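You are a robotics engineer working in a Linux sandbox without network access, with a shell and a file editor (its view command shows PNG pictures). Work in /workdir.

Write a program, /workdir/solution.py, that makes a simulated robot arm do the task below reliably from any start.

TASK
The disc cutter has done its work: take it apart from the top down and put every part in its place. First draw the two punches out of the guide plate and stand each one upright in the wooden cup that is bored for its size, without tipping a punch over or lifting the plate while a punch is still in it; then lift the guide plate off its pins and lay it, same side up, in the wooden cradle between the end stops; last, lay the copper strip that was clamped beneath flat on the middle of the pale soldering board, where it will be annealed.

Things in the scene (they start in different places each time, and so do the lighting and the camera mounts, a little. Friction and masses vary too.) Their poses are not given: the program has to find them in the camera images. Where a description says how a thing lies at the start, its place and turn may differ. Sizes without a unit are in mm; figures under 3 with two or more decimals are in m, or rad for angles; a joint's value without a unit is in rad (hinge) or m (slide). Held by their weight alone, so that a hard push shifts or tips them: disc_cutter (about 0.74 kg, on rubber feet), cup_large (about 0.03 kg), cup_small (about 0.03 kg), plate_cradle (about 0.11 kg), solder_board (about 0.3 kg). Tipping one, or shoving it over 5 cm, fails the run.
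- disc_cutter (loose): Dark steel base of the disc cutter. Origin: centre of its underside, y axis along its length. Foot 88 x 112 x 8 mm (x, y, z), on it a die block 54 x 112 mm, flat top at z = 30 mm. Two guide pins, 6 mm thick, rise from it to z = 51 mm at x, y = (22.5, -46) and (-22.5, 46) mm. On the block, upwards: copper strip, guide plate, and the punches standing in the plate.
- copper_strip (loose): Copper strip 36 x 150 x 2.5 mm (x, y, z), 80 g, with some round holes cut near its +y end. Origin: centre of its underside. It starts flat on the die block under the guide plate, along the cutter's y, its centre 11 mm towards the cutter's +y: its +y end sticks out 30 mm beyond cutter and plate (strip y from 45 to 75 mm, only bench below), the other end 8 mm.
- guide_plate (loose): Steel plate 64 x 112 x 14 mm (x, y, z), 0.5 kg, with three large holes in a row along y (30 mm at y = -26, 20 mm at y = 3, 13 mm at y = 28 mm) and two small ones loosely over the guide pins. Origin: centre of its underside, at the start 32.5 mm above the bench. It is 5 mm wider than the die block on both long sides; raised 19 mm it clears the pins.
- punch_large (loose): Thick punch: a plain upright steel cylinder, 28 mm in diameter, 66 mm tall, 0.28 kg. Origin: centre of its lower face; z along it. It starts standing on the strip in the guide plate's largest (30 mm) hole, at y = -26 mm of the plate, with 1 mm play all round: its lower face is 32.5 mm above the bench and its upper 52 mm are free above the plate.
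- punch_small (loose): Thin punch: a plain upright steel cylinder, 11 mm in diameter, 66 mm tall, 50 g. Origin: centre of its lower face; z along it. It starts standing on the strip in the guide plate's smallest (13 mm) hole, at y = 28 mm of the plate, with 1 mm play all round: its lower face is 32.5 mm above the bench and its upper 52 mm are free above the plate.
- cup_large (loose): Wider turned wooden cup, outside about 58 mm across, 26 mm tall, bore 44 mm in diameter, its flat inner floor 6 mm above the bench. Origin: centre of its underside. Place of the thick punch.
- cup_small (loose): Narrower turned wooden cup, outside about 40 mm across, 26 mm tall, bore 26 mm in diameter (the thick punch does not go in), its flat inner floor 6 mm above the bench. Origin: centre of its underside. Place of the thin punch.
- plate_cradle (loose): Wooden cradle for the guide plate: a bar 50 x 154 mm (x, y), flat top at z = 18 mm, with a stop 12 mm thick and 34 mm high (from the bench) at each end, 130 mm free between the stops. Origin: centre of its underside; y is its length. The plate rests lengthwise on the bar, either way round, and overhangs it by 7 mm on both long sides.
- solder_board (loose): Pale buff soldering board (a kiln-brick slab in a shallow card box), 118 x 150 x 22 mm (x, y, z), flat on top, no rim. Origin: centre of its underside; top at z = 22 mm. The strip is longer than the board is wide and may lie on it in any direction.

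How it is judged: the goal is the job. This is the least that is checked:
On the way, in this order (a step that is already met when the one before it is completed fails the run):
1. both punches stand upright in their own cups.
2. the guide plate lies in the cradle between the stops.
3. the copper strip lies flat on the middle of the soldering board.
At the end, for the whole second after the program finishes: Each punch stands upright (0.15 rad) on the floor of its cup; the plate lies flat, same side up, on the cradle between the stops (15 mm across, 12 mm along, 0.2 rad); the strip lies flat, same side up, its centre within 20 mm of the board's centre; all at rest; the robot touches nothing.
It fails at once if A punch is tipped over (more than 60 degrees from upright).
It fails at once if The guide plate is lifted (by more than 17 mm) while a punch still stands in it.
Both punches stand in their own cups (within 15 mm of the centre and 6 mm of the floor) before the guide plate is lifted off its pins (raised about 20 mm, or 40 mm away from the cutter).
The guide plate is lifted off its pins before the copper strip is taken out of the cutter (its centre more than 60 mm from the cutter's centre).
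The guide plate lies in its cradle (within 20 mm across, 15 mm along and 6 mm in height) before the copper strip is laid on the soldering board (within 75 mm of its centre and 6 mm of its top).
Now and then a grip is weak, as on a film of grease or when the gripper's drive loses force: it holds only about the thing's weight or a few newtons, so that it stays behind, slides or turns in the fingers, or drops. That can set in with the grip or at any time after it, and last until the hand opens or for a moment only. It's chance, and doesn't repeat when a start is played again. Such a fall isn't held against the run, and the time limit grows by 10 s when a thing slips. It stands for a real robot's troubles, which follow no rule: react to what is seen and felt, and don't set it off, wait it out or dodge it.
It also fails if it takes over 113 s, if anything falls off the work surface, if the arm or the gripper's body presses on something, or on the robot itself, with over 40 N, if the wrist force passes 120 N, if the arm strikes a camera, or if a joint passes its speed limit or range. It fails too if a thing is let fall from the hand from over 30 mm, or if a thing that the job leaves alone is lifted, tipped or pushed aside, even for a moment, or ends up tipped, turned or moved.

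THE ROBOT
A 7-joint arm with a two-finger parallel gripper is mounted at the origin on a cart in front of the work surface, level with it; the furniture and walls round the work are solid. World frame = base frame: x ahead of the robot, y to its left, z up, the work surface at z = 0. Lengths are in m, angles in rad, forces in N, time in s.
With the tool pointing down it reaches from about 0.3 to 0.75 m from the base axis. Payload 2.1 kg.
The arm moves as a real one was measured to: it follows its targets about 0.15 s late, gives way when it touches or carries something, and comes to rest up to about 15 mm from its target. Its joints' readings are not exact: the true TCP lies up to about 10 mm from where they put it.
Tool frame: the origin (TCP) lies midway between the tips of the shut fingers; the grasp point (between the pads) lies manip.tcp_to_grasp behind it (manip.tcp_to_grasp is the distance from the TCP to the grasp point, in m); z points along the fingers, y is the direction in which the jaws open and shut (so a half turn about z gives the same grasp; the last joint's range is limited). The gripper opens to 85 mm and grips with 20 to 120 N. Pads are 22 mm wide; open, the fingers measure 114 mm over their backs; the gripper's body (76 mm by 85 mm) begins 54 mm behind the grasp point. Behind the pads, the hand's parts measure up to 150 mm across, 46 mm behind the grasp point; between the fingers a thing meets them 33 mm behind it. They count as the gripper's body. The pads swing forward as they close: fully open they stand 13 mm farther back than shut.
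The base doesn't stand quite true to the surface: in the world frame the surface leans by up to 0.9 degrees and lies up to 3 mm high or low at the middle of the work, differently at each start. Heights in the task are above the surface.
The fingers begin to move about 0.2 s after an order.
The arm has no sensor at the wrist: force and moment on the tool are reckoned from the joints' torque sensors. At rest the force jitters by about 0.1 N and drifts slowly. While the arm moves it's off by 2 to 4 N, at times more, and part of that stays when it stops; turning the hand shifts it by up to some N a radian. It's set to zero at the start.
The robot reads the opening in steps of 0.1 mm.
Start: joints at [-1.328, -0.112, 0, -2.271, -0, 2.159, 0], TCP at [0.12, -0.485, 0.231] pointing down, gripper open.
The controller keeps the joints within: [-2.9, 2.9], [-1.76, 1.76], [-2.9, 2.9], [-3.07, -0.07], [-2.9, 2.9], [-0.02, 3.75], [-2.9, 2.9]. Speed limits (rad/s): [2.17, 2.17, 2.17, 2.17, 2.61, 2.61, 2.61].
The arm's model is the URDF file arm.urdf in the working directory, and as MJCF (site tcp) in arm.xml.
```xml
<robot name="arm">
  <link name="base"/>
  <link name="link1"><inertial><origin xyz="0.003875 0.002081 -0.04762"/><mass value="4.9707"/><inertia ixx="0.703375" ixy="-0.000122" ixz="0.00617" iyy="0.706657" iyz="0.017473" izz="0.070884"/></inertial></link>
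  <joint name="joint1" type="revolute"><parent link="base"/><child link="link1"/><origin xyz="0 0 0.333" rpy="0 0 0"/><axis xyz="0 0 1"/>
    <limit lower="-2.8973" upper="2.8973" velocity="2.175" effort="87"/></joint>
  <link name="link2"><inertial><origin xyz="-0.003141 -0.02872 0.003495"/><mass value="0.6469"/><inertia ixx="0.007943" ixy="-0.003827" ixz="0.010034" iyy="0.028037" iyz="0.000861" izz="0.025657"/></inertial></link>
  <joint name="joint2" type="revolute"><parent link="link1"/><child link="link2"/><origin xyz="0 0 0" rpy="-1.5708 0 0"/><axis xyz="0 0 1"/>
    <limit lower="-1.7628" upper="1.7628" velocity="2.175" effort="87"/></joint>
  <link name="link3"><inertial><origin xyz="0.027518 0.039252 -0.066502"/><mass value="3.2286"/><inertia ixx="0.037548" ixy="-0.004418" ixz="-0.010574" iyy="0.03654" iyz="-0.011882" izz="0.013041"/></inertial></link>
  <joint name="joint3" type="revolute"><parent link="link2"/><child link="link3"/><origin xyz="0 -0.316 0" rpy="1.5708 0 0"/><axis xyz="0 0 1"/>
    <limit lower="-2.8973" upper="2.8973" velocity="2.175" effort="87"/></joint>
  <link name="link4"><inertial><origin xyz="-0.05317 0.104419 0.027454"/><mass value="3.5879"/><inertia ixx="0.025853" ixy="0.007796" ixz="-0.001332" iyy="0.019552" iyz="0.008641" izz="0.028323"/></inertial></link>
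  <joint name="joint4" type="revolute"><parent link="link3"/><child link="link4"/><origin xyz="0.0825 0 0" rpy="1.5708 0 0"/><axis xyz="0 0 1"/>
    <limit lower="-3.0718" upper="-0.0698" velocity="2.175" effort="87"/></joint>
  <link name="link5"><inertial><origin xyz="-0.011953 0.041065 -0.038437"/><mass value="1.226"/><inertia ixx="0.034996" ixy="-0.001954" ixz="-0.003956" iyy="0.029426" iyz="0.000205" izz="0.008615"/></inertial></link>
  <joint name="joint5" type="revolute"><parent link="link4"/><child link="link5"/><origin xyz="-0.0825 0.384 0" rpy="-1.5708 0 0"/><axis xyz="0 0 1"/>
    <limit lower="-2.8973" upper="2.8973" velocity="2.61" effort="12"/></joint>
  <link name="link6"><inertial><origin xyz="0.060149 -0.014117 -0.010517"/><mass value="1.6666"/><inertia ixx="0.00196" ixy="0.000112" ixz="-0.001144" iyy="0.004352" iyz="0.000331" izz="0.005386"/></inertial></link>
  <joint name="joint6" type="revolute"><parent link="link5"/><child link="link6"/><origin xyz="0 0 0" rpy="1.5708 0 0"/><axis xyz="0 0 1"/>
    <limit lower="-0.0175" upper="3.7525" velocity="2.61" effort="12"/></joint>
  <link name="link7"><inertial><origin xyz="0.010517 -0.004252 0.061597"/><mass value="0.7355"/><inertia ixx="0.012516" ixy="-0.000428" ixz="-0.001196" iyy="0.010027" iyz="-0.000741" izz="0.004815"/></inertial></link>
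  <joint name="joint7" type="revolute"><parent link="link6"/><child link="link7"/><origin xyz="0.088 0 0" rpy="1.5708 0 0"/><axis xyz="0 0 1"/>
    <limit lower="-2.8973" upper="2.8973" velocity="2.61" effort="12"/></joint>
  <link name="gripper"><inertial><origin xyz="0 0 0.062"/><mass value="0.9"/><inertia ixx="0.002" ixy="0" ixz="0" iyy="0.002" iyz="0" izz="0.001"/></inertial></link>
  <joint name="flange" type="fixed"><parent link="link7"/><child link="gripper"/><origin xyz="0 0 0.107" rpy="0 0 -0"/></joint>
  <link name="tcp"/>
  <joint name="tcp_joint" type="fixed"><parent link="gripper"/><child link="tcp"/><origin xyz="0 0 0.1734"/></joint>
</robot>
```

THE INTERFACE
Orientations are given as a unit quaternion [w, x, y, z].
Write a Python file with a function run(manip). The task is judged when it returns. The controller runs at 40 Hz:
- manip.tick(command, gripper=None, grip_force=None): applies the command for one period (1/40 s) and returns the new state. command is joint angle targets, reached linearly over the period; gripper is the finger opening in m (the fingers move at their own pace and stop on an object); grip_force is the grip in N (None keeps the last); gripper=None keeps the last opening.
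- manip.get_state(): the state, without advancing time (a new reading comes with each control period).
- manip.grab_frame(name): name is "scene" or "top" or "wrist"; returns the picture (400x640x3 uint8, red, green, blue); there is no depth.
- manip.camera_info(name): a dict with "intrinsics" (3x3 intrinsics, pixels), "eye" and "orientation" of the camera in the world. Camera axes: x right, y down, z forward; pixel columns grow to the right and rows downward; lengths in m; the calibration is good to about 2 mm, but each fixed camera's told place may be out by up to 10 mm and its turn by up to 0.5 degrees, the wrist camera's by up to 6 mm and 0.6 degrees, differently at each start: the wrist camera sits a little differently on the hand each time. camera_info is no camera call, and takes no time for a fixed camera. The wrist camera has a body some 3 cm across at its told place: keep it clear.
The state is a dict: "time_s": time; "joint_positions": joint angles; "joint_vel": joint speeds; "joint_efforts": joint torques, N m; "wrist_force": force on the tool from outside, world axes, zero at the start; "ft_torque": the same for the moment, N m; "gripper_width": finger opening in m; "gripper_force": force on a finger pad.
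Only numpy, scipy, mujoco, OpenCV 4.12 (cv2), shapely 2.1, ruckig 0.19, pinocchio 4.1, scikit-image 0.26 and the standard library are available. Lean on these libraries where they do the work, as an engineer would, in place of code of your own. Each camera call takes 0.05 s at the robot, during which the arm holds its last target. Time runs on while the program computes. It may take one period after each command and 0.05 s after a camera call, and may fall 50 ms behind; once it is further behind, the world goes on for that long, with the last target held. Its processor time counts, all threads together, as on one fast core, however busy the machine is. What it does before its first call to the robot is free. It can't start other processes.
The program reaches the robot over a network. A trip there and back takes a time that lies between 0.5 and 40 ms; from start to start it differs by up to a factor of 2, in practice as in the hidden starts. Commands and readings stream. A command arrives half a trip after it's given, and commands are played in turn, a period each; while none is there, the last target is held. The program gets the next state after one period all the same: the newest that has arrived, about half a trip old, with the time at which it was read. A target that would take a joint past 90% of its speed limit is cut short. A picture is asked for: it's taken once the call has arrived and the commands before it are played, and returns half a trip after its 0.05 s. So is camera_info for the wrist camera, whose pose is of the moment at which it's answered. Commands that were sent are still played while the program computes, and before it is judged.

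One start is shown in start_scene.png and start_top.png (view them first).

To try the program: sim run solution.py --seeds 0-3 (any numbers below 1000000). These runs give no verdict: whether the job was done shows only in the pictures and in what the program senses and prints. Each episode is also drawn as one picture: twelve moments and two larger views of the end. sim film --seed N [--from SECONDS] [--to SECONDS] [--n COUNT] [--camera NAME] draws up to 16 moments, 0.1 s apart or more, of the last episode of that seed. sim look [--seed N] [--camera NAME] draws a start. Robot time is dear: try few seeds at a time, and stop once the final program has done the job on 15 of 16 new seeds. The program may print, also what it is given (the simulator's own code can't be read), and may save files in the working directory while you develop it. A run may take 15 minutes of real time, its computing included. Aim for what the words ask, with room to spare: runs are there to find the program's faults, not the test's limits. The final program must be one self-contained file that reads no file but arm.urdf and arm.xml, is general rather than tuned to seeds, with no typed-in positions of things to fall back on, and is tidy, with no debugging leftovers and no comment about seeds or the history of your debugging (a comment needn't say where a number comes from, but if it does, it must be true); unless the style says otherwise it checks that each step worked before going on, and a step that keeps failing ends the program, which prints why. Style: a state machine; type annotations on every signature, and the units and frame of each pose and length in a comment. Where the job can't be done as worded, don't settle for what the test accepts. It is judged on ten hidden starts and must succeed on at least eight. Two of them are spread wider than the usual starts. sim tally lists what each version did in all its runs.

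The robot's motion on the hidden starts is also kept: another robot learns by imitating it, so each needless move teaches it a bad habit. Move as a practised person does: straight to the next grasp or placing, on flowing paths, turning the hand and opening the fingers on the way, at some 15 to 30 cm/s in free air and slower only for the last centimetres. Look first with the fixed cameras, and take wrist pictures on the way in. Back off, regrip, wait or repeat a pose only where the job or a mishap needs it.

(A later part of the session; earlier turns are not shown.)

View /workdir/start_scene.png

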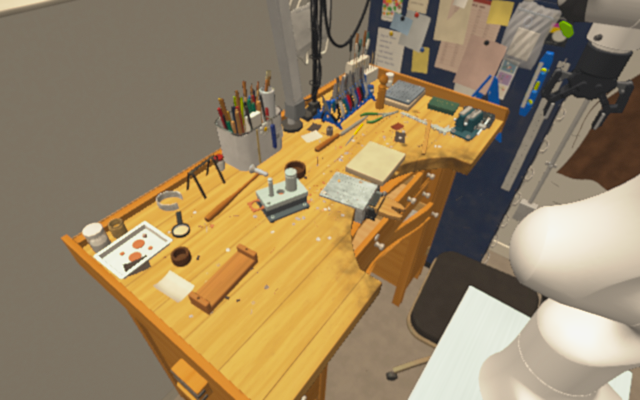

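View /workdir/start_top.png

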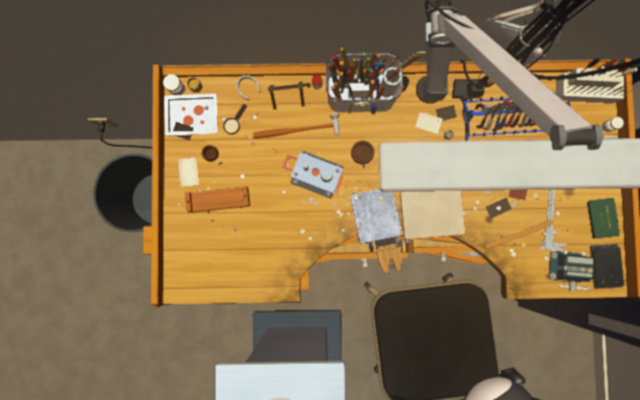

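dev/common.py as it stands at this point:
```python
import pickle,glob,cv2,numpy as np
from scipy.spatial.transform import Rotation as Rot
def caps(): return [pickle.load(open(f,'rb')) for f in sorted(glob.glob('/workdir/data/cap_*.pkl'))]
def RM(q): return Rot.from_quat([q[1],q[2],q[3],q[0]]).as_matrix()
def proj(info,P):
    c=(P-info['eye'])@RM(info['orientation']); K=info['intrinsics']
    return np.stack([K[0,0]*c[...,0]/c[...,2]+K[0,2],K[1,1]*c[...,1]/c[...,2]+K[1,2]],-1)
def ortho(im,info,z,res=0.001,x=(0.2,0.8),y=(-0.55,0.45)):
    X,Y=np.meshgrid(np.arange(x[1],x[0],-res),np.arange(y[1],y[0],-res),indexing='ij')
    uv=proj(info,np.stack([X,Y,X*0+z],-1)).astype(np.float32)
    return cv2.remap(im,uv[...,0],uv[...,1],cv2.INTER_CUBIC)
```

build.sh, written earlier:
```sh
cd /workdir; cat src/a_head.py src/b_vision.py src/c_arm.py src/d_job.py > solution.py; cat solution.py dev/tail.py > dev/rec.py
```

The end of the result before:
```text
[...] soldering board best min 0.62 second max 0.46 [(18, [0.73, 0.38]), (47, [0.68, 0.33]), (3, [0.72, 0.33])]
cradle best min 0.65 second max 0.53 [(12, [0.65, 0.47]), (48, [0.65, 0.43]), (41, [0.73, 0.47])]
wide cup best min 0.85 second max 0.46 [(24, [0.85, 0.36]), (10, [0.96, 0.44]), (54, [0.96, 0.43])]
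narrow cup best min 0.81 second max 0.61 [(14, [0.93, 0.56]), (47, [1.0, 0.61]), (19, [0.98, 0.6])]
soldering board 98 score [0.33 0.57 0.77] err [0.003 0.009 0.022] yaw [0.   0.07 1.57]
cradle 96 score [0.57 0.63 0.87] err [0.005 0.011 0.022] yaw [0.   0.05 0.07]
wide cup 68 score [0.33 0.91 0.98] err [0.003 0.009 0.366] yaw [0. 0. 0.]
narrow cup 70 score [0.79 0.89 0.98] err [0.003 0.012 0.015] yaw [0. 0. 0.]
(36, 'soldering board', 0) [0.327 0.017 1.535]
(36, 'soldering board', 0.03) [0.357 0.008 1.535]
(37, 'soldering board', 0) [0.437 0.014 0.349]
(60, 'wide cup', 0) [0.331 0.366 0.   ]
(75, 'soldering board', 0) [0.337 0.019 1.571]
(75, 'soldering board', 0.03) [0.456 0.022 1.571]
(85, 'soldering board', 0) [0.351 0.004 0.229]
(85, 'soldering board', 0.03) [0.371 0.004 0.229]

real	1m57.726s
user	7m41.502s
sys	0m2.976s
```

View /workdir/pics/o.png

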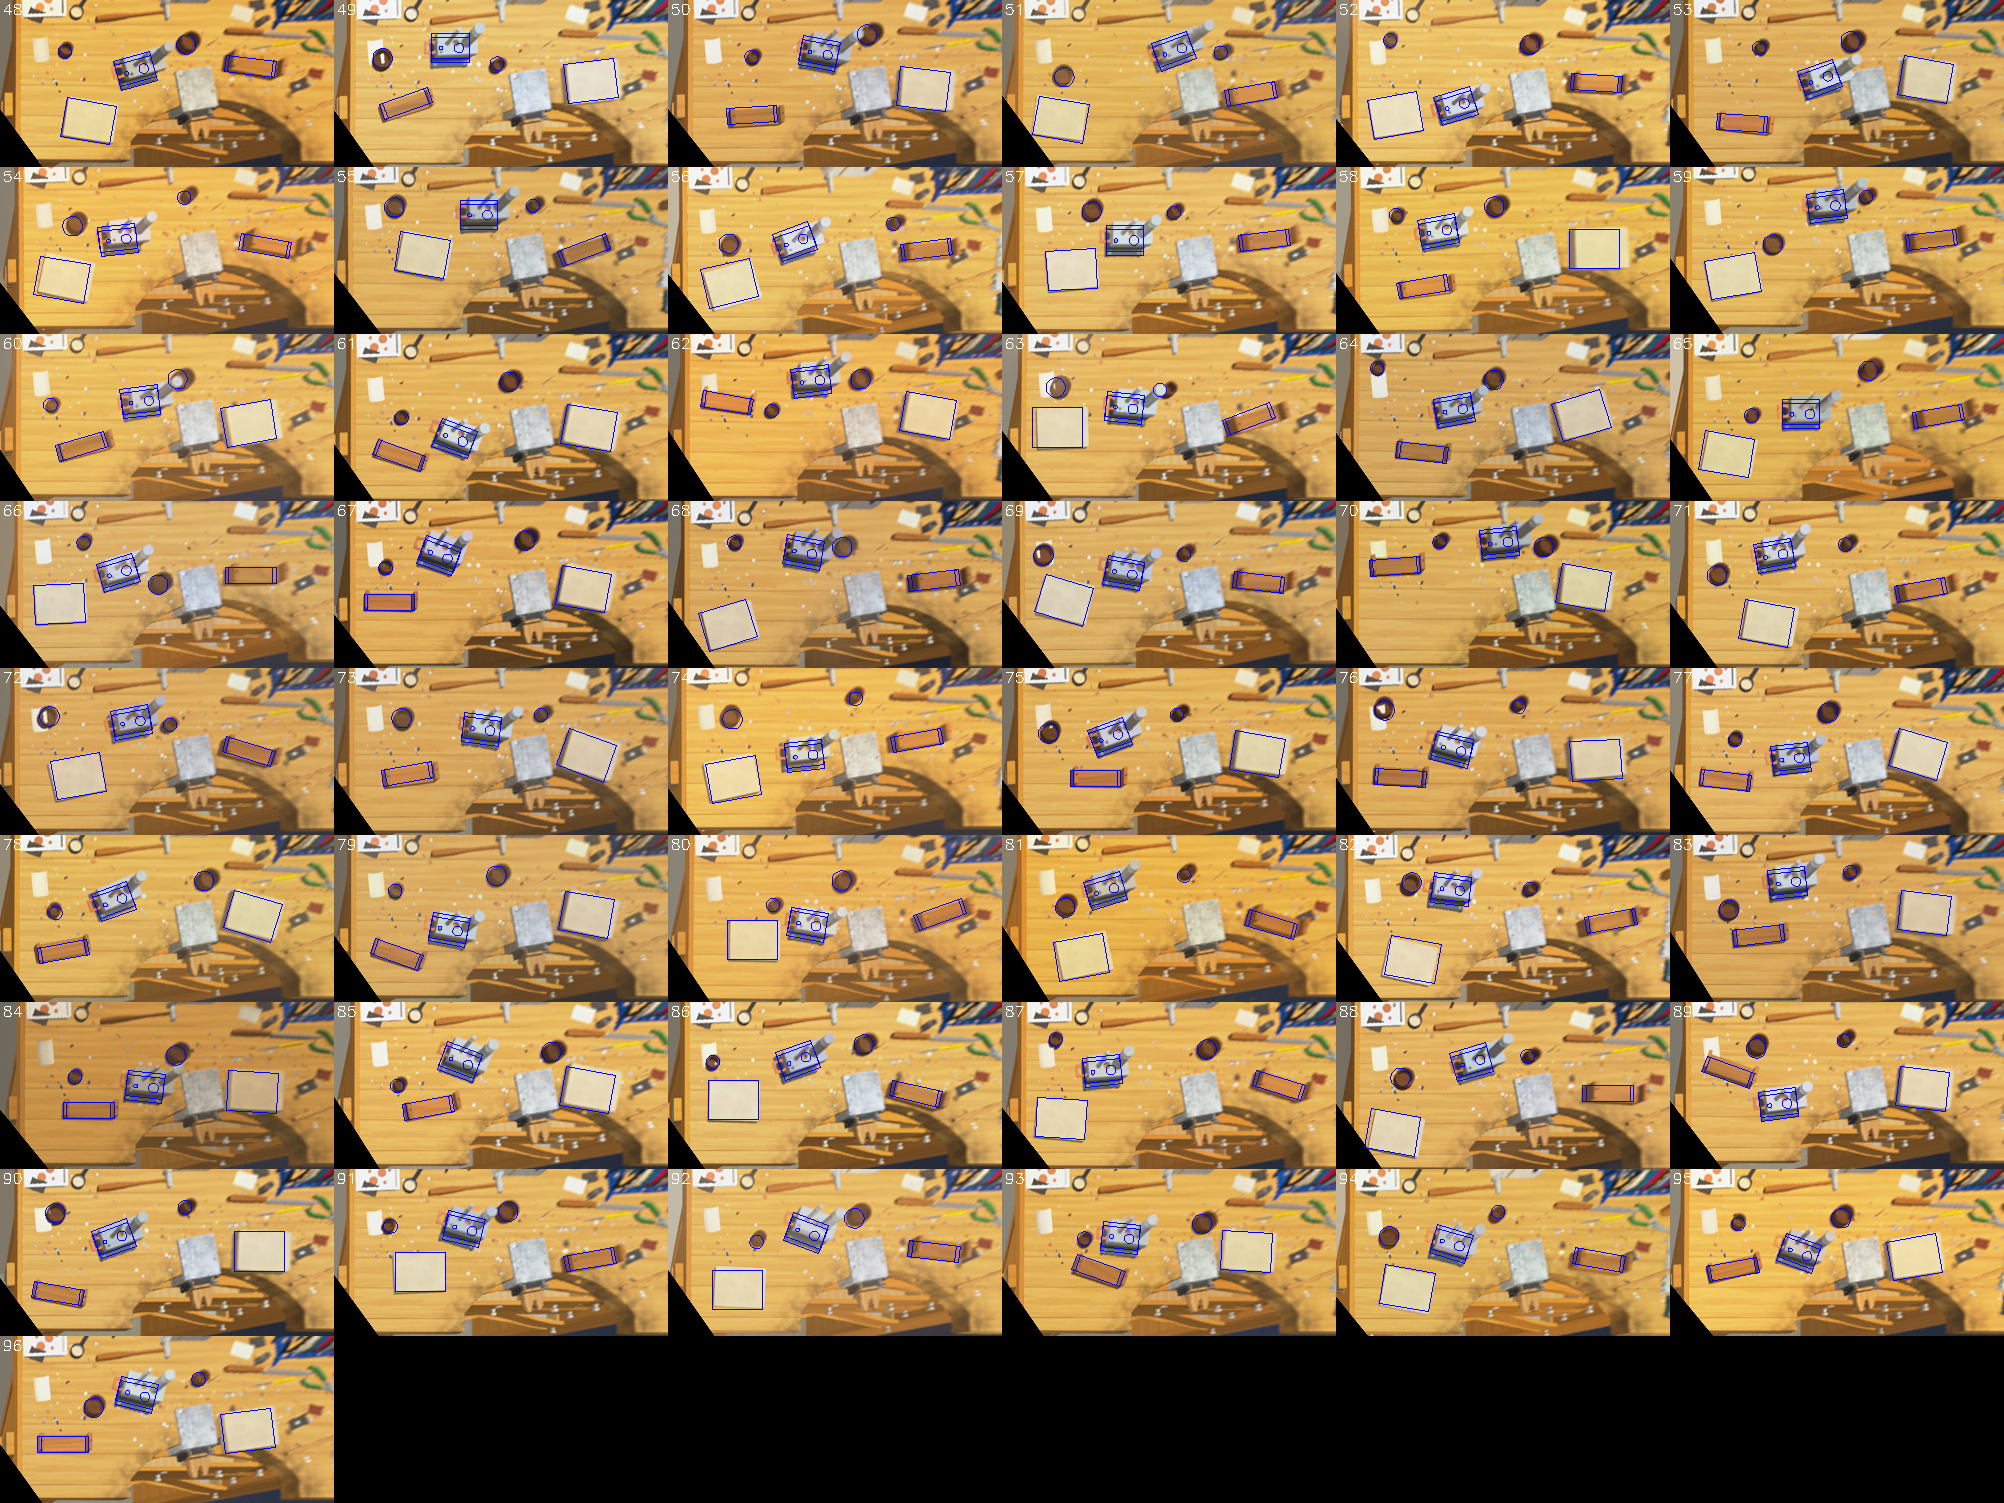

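```bash
cd /workdir && sh dev/build.sh; awk 'length>120' solution.py; cat > dev/which.py <<'E'
from common import *
import subprocess,sys,re
D=caps()
for k in (62,68,82,80):
    best=[]
    for s in range(300+k-49-2,300+k-49+3):
        o=subprocess.run(['sim','look','--seed',str(s),'--camera','top'],capture_output=True,text=True).stdout
        im=cv2.imread(re.findall(r'/\S+\.png',o)[0])[...,::-1]
        best.append((round(abs(cv2.resize(im,(160,100),interpolation=3).astype(float)-cv2.resize(D[k]['top'],(160,100),interpolation=3)).mean(),1),s))
    print(k,sorted(best)[:2])
E
python dev/which.py
```

```text
62 [(np.float64(0.2), 314), (np.float64(19.7), 312)]
68 [(np.float64(0.2), 319), (np.float64(19.6), 318)]
82 [(np.float64(0.2), 334), (np.float64(18.9), 332)]
80 [(np.float64(0.2), 331), (np.float64(18.7), 332)]
```

```bash
cd /workdir && md5sum solution.py; sim run solution.py --seeds 215,314,319,334 2>&1
```

```text
35d93f344f3cea9852cb395708c9bd5a  solution.py
seed 215: ran (28.12 s, 0.68 s of it while the program computed)
  peaks (forces smoothed over 0.04 s; joint_speed as a share of its limit): {'wrist_N': 17.02, 'joint_speed': 0.41}
  printed:
      8.1 s  thick punch: in its place
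     14.1 s  thin punch: in its place
     20.2 s  guide plate: in its place
     26.4 s  copper strip: in its place
    done: all four parts are in their places
seed 314: ran (27.15 s, 0.38 s of it while the program computed)
  peaks (forces smoothed over 0.04 s; joint_speed as a share of its limit): {'wrist_N': 8.39, 'joint_speed': 0.37}
  printed:
      7.8 s  thick punch: in its place
     13.3 s  thin punch: in its place
     19.0 s  guide plate: in its place
     25.4 s  copper strip: in its place
    done: all four parts are in their places
seed 319: ran (28.47 s, 0.29 s of it while the program computed)
  peaks (forces smoothed over 0.04 s; joint_speed as a share of its limit): {'wrist_N': 9.73, 'joint_speed': 0.37}
  printed:
      7.8 s  thick punch: in its place
     13.5 s  thin punch: in its place
     19.9 s  guide plate: in its place
     26.7 s  copper strip: in its place
    done: all four parts are in their places
seed 334: ran (29.86 s, 0.72 s of it while the program computed)
  peaks (forces smoothed over 0.04 s; joint_speed as a share of its limit): {'wrist_N': 9.82, 'joint_speed': 0.41}
  printed:
      8.5 s  thick punch: in its place
     14.3 s  thin punch: in its place
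     21.2 s  guide plate: in its place
     28.1 s  copper strip: in its place
    done: all four parts are in their places
seed 215 drawn, picture: /workdir/pics/film_154_215.png
seed 314 drawn, picture: /workdir/pics/film_154_314.png
seed 319 drawn, picture: /workdir/pics/film_154_319.png
seed 334 drawn, picture: /workdir/pics/film_154_334.png
4 run
```

View /workdir/pics/film_154_319.png

```bash
cd /workdir && sim run solution.py --seeds 400-407 2>&1 | grep -v "in its place"
```

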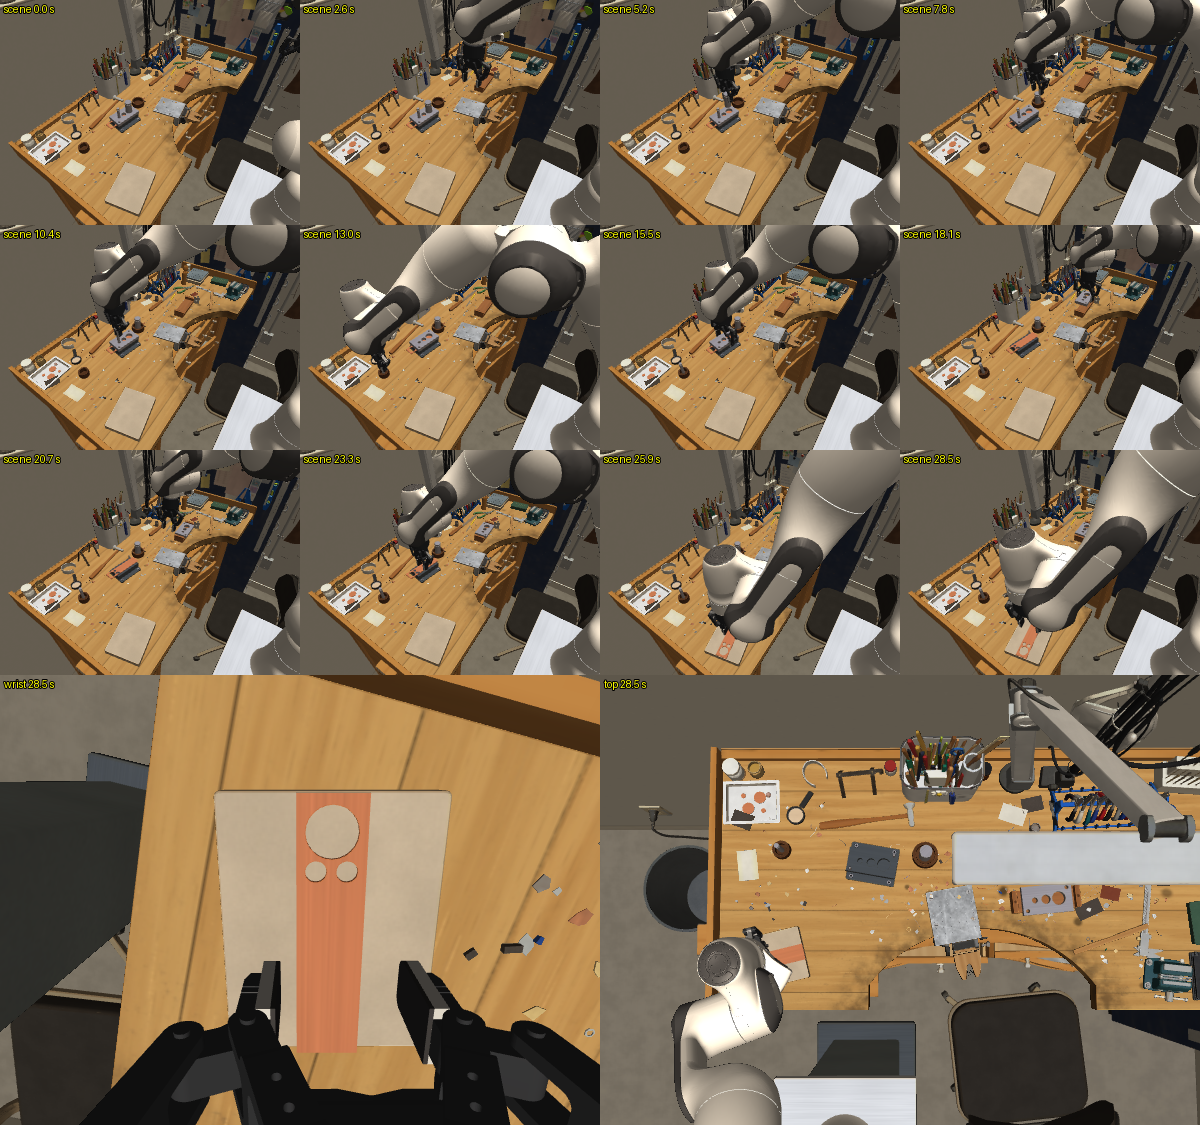

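```text
seed 400: ran (32.04 s, 0.37 s of it while the program computed)
  peaks (forces smoothed over 0.04 s; joint_speed as a share of its limit): {'wrist_N': 8.21, 'joint_speed': 0.36}
  printed:
     10.8 s  thin punch: the grip is weak
     24.8 s  copper strip: stayed behind
    done: all four parts are in their places
seed 401: ran (27.86 s, 0.65 s of it while the program computed)
  peaks (forces smoothed over 0.04 s; joint_speed as a share of its limit): {'wrist_N': 9.2, 'joint_speed': 0.28}
  printed:
    done: all four parts are in their places
seed 402: ran (28.98 s, 0.87 s of it while the program computed)
  peaks (forces smoothed over 0.04 s; joint_speed as a share of its limit): {'wrist_N': 9.0, 'joint_speed': 0.38}
  printed:
    done: all four parts are in their places
seed 403: ran (29.84 s, 0.66 s of it while the program computed)
  peaks (forces smoothed over 0.04 s; joint_speed as a share of its limit): {'wrist_N': 16.2, 'joint_speed': 0.3}
  printed:
    done: all four parts are in their places
seed 404: ran (28.54 s, 0.91 s of it while the program computed)
  peaks (forces smoothed over 0.04 s; joint_speed as a share of its limit): {'wrist_N': 11.6, 'joint_speed': 0.48}
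  printed:
    done: all four parts are in their places
seed 405: ran (27.47 s, 0.7 s of it while the program computed)
  peaks (forces smoothed over 0.04 s; joint_speed as a share of its limit): {'wrist_N': 11.33, 'joint_speed': 0.44}
  printed:
    done: all four parts are in their places
seed 406: ran (28.12 s, 0.96 s of it while the program computed)
  peaks (forces smoothed over 0.04 s; joint_speed as a share of its limit): {'wrist_N': 12.25, 'joint_speed': 0.5}
  printed:
    done: all four parts are in their places
seed 407: ran (28.64 s, 0.89 s of it while the program computed)
  peaks (forces smoothed over 0.04 s; joint_speed as a share of its limit): {'wrist_N': 9.06, 'joint_speed': 0.27}
  printed:
    done: all four parts are in their places
seed 400 drawn, picture: /workdir/pics/film_162_400.png
seed 401 drawn, picture: /workdir/pics/film_162_401.png
seed 402 drawn, picture: /workdir/pics/film_162_402.png
seed 403 drawn, picture: /workdir/pics/film_162_403.png
seed 404 drawn, picture: /workdir/pics/film_162_404.png
seed 405 drawn, picture: /workdir/pics/film_162_405.png
seed 406 drawn, picture: /workdir/pics/film_162_406.png
seed 407 drawn, picture: /workdir/pics/film_162_407.png
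8 run
```

```bash
cd /workdir && sim run solution.py --seeds 408-415 2>&1 | grep -v "in its place\|drawn"; python - <<'E'
import cv2,glob,numpy as np,os
ims=[]
for s in range(400,416):
    f=max(glob.glob(f'pics/film_*_{s}.png'),key=os.path.getmtime);im=cv2.imread(f)
    t=cv2.resize(im[790:1010,690:1140],None,fx=1.4,fy=1.4);w=cv2.resize(im[740:1090,170:500],(290,t.shape[0]))
    o=np.hstack([t,w]);cv2.putText(o,str(s),(5,22),0,.8,(255,255,255),2);ims.append(o)
for k in (0,1): cv2.imwrite(f'pics/end{k}.png',np.vstack([np.hstack(ims[i:i+2]) for i in range(8*k,8*k+8,2)]))
E
sim tally | tail -8
```

View /workdir/pics/end0.png

View /workdir/pics/end1.png

```text
seed 408: ran (27.58 s, 0.46 s of it while the program computed)
  peaks (forces smoothed over 0.04 s; joint_speed as a share of its limit): {'wrist_N': 11.91, 'joint_speed': 0.47}
  printed:
    done: all four parts are in their places
seed 409: ran (28.98 s, 0.45 s of it while the program computed)
  peaks (forces smoothed over 0.04 s; joint_speed as a share of its limit): {'wrist_N': 8.68, 'joint_speed': 0.39}
  printed:
    done: all four parts are in their places
seed 410: ran (28.55 s, 0.6 s of it while the program computed)
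  peaks (forces smoothed over 0.04 s; joint_speed as a share of its limit): {'wrist_N': 12.92, 'joint_speed': 0.44}
  printed:
    done: all four parts are in their places
seed 411: ran (30.34 s, 0.54 s of it while the program computed)
  peaks (forces smoothed over 0.04 s; joint_speed as a share of its limit): {'wrist_N': 9.05, 'joint_speed': 0.47}
  printed:
    done: all four parts are in their places
seed 412: ran (29.02 s, 0.68 s of it while the program computed)
  peaks (forces smoothed over 0.04 s; joint_speed as a share of its limit): {'wrist_N': 11.24, 'joint_speed': 0.43}
  printed:
    done: all four parts are in their places
seed 413: ran (29.49 s, 0.62 s of it while the program computed)
  peaks (forces smoothed over 0.04 s; joint_speed as a share of its limit): {'wrist_N': 10.76, 'joint_speed': 0.37}
  printed:
     16.4 s  guide plate: the grip is weak
     16.5 s  guide plate: stayed behind
    done: all four parts are in their places
seed 414: ran (29.01 s, 0.65 s of it while the program computed)
  peaks (forces smoothed over 0.04 s; joint_speed as a share of its limit): {'wrist_N': 9.59, 'joint_speed': 0.45}
  printed:
    done: all four parts are in their places
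seed 415: ran (29.98 s, 0.63 s of it while the program computed)
  peaks (forces smoothed over 0.04 s; joint_speed as a share of its limit): {'wrist_N': 10.64, 'joint_speed': 0.38}
  printed:
     11.2 s  thin punch: the grip is weak
    done: all four parts are in their places
8 run
version 14, dev/rech.py: 1 runs, on seeds 16; peak wrist force 12 N, highest fall 0 mm
version 15, dev/rec.py: 2 runs, on seeds 104-105; peak wrist force 12 N, highest fall 0 mm
version 16, solution.py: 10 runs, on seeds 200-209; peak wrist force 18 N, highest fall 3 mm
version 17, dev/rec.py: 3 runs, on seeds 200-201,205; peak wrist force 12 N, highest fall 0 mm
version 18, dev/rec.py: 1 runs, on seeds 205; peak wrist force 11 N, highest fall 0 mm
version 19, solution.py: 11 runs, on seeds 210-220; peak wrist force 34 N, highest fall 0 mm
version 20, dev/cap.py: 48 runs, on seeds 300-347; peak wrist force 0 N, highest fall 0 mm
version 21, solution.py as it stands: 20 runs, on seeds 215,314,319,334,400-415; peak wrist force 17 N, highest fall 0 mm
```

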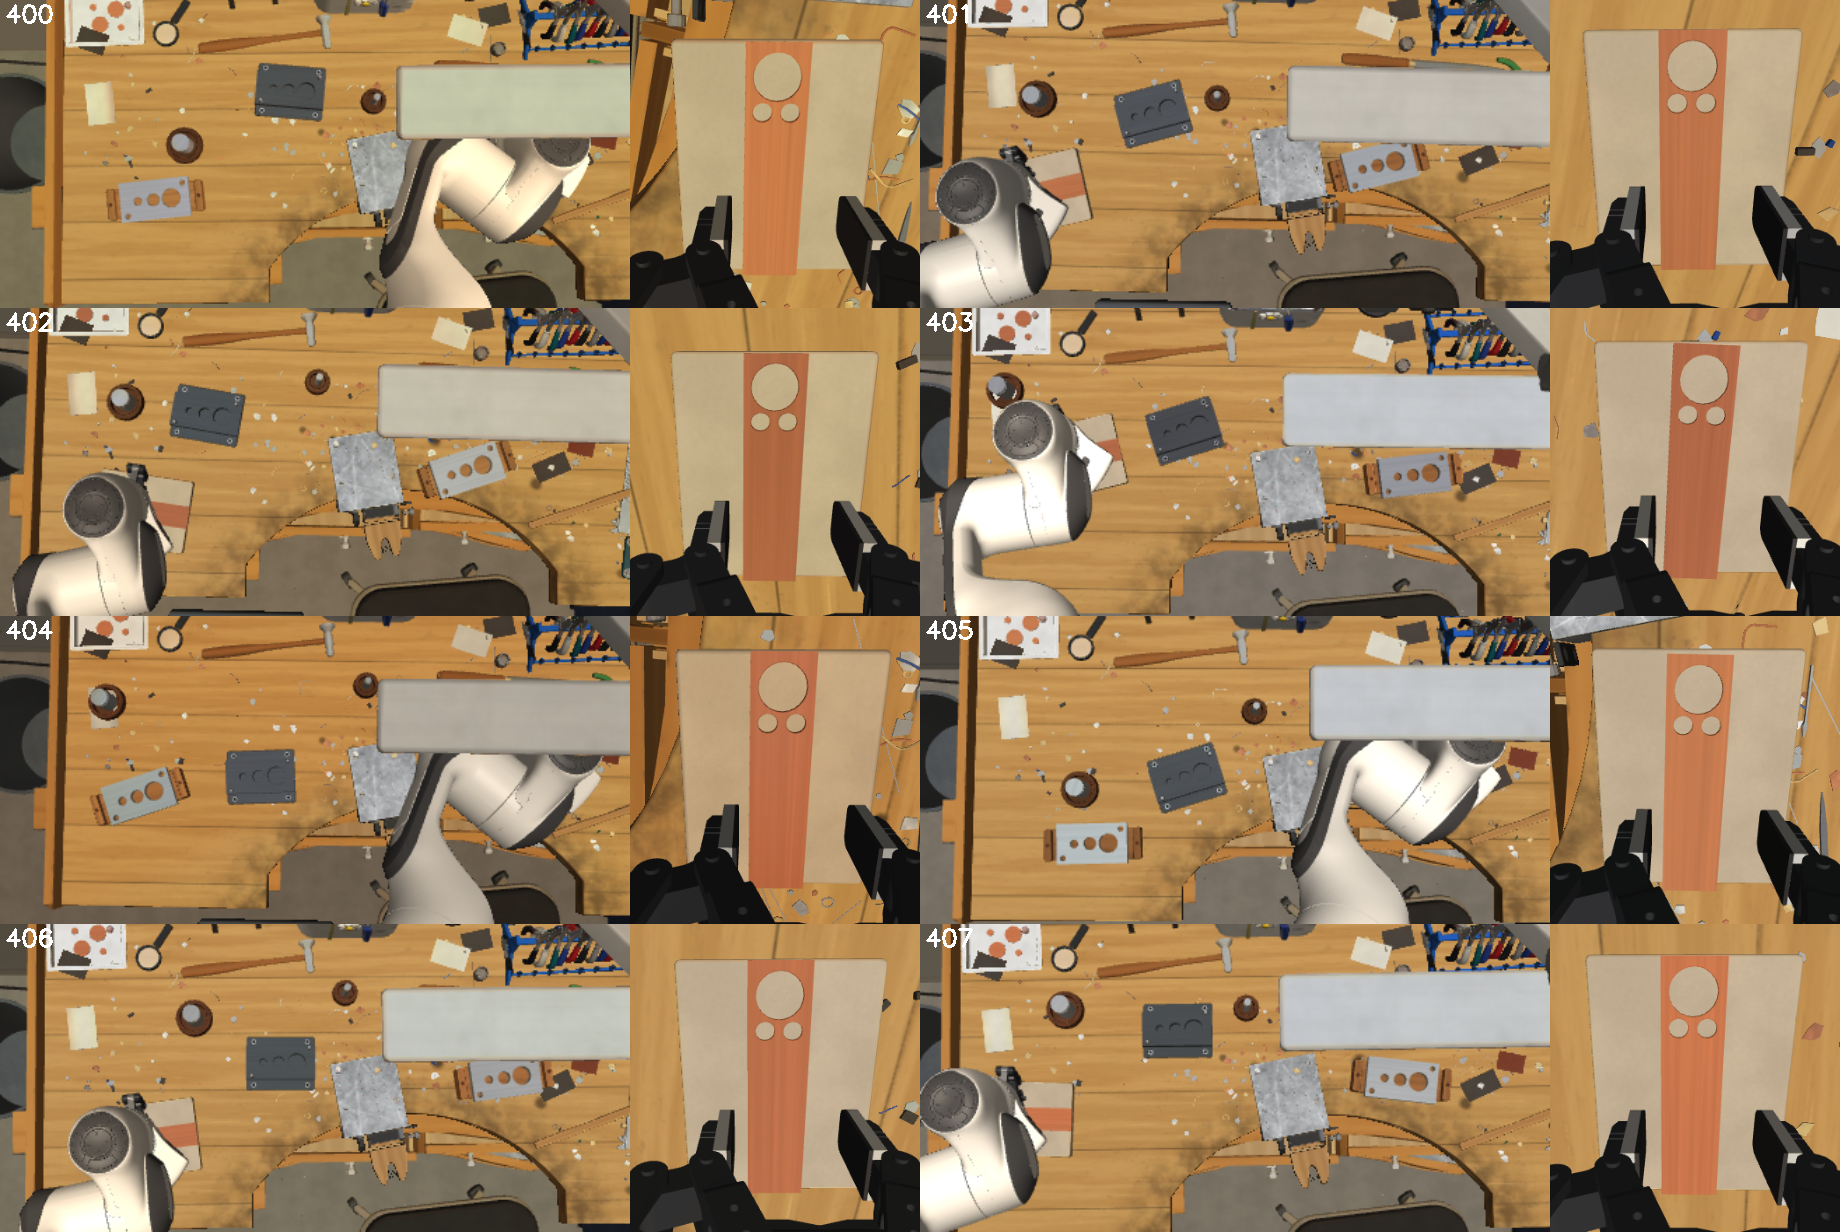

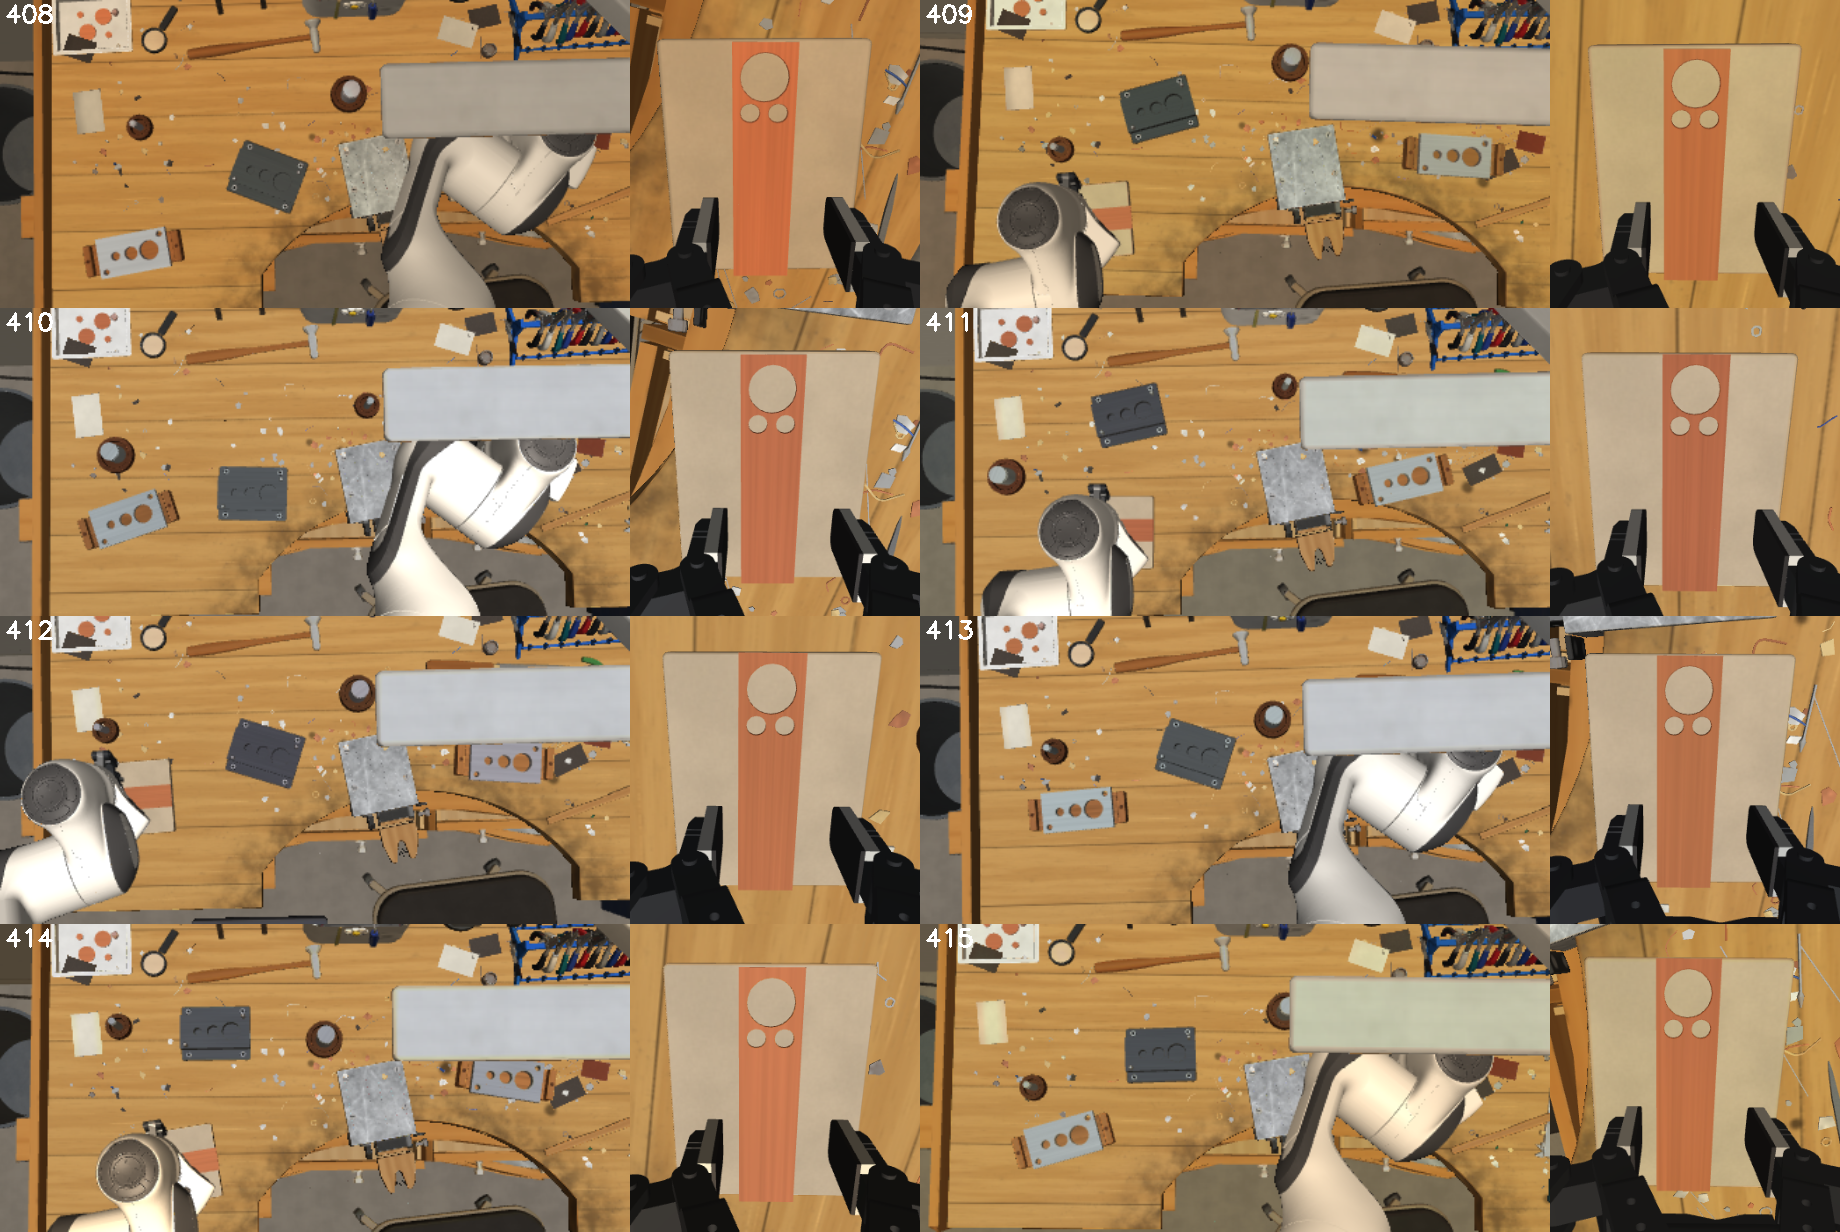

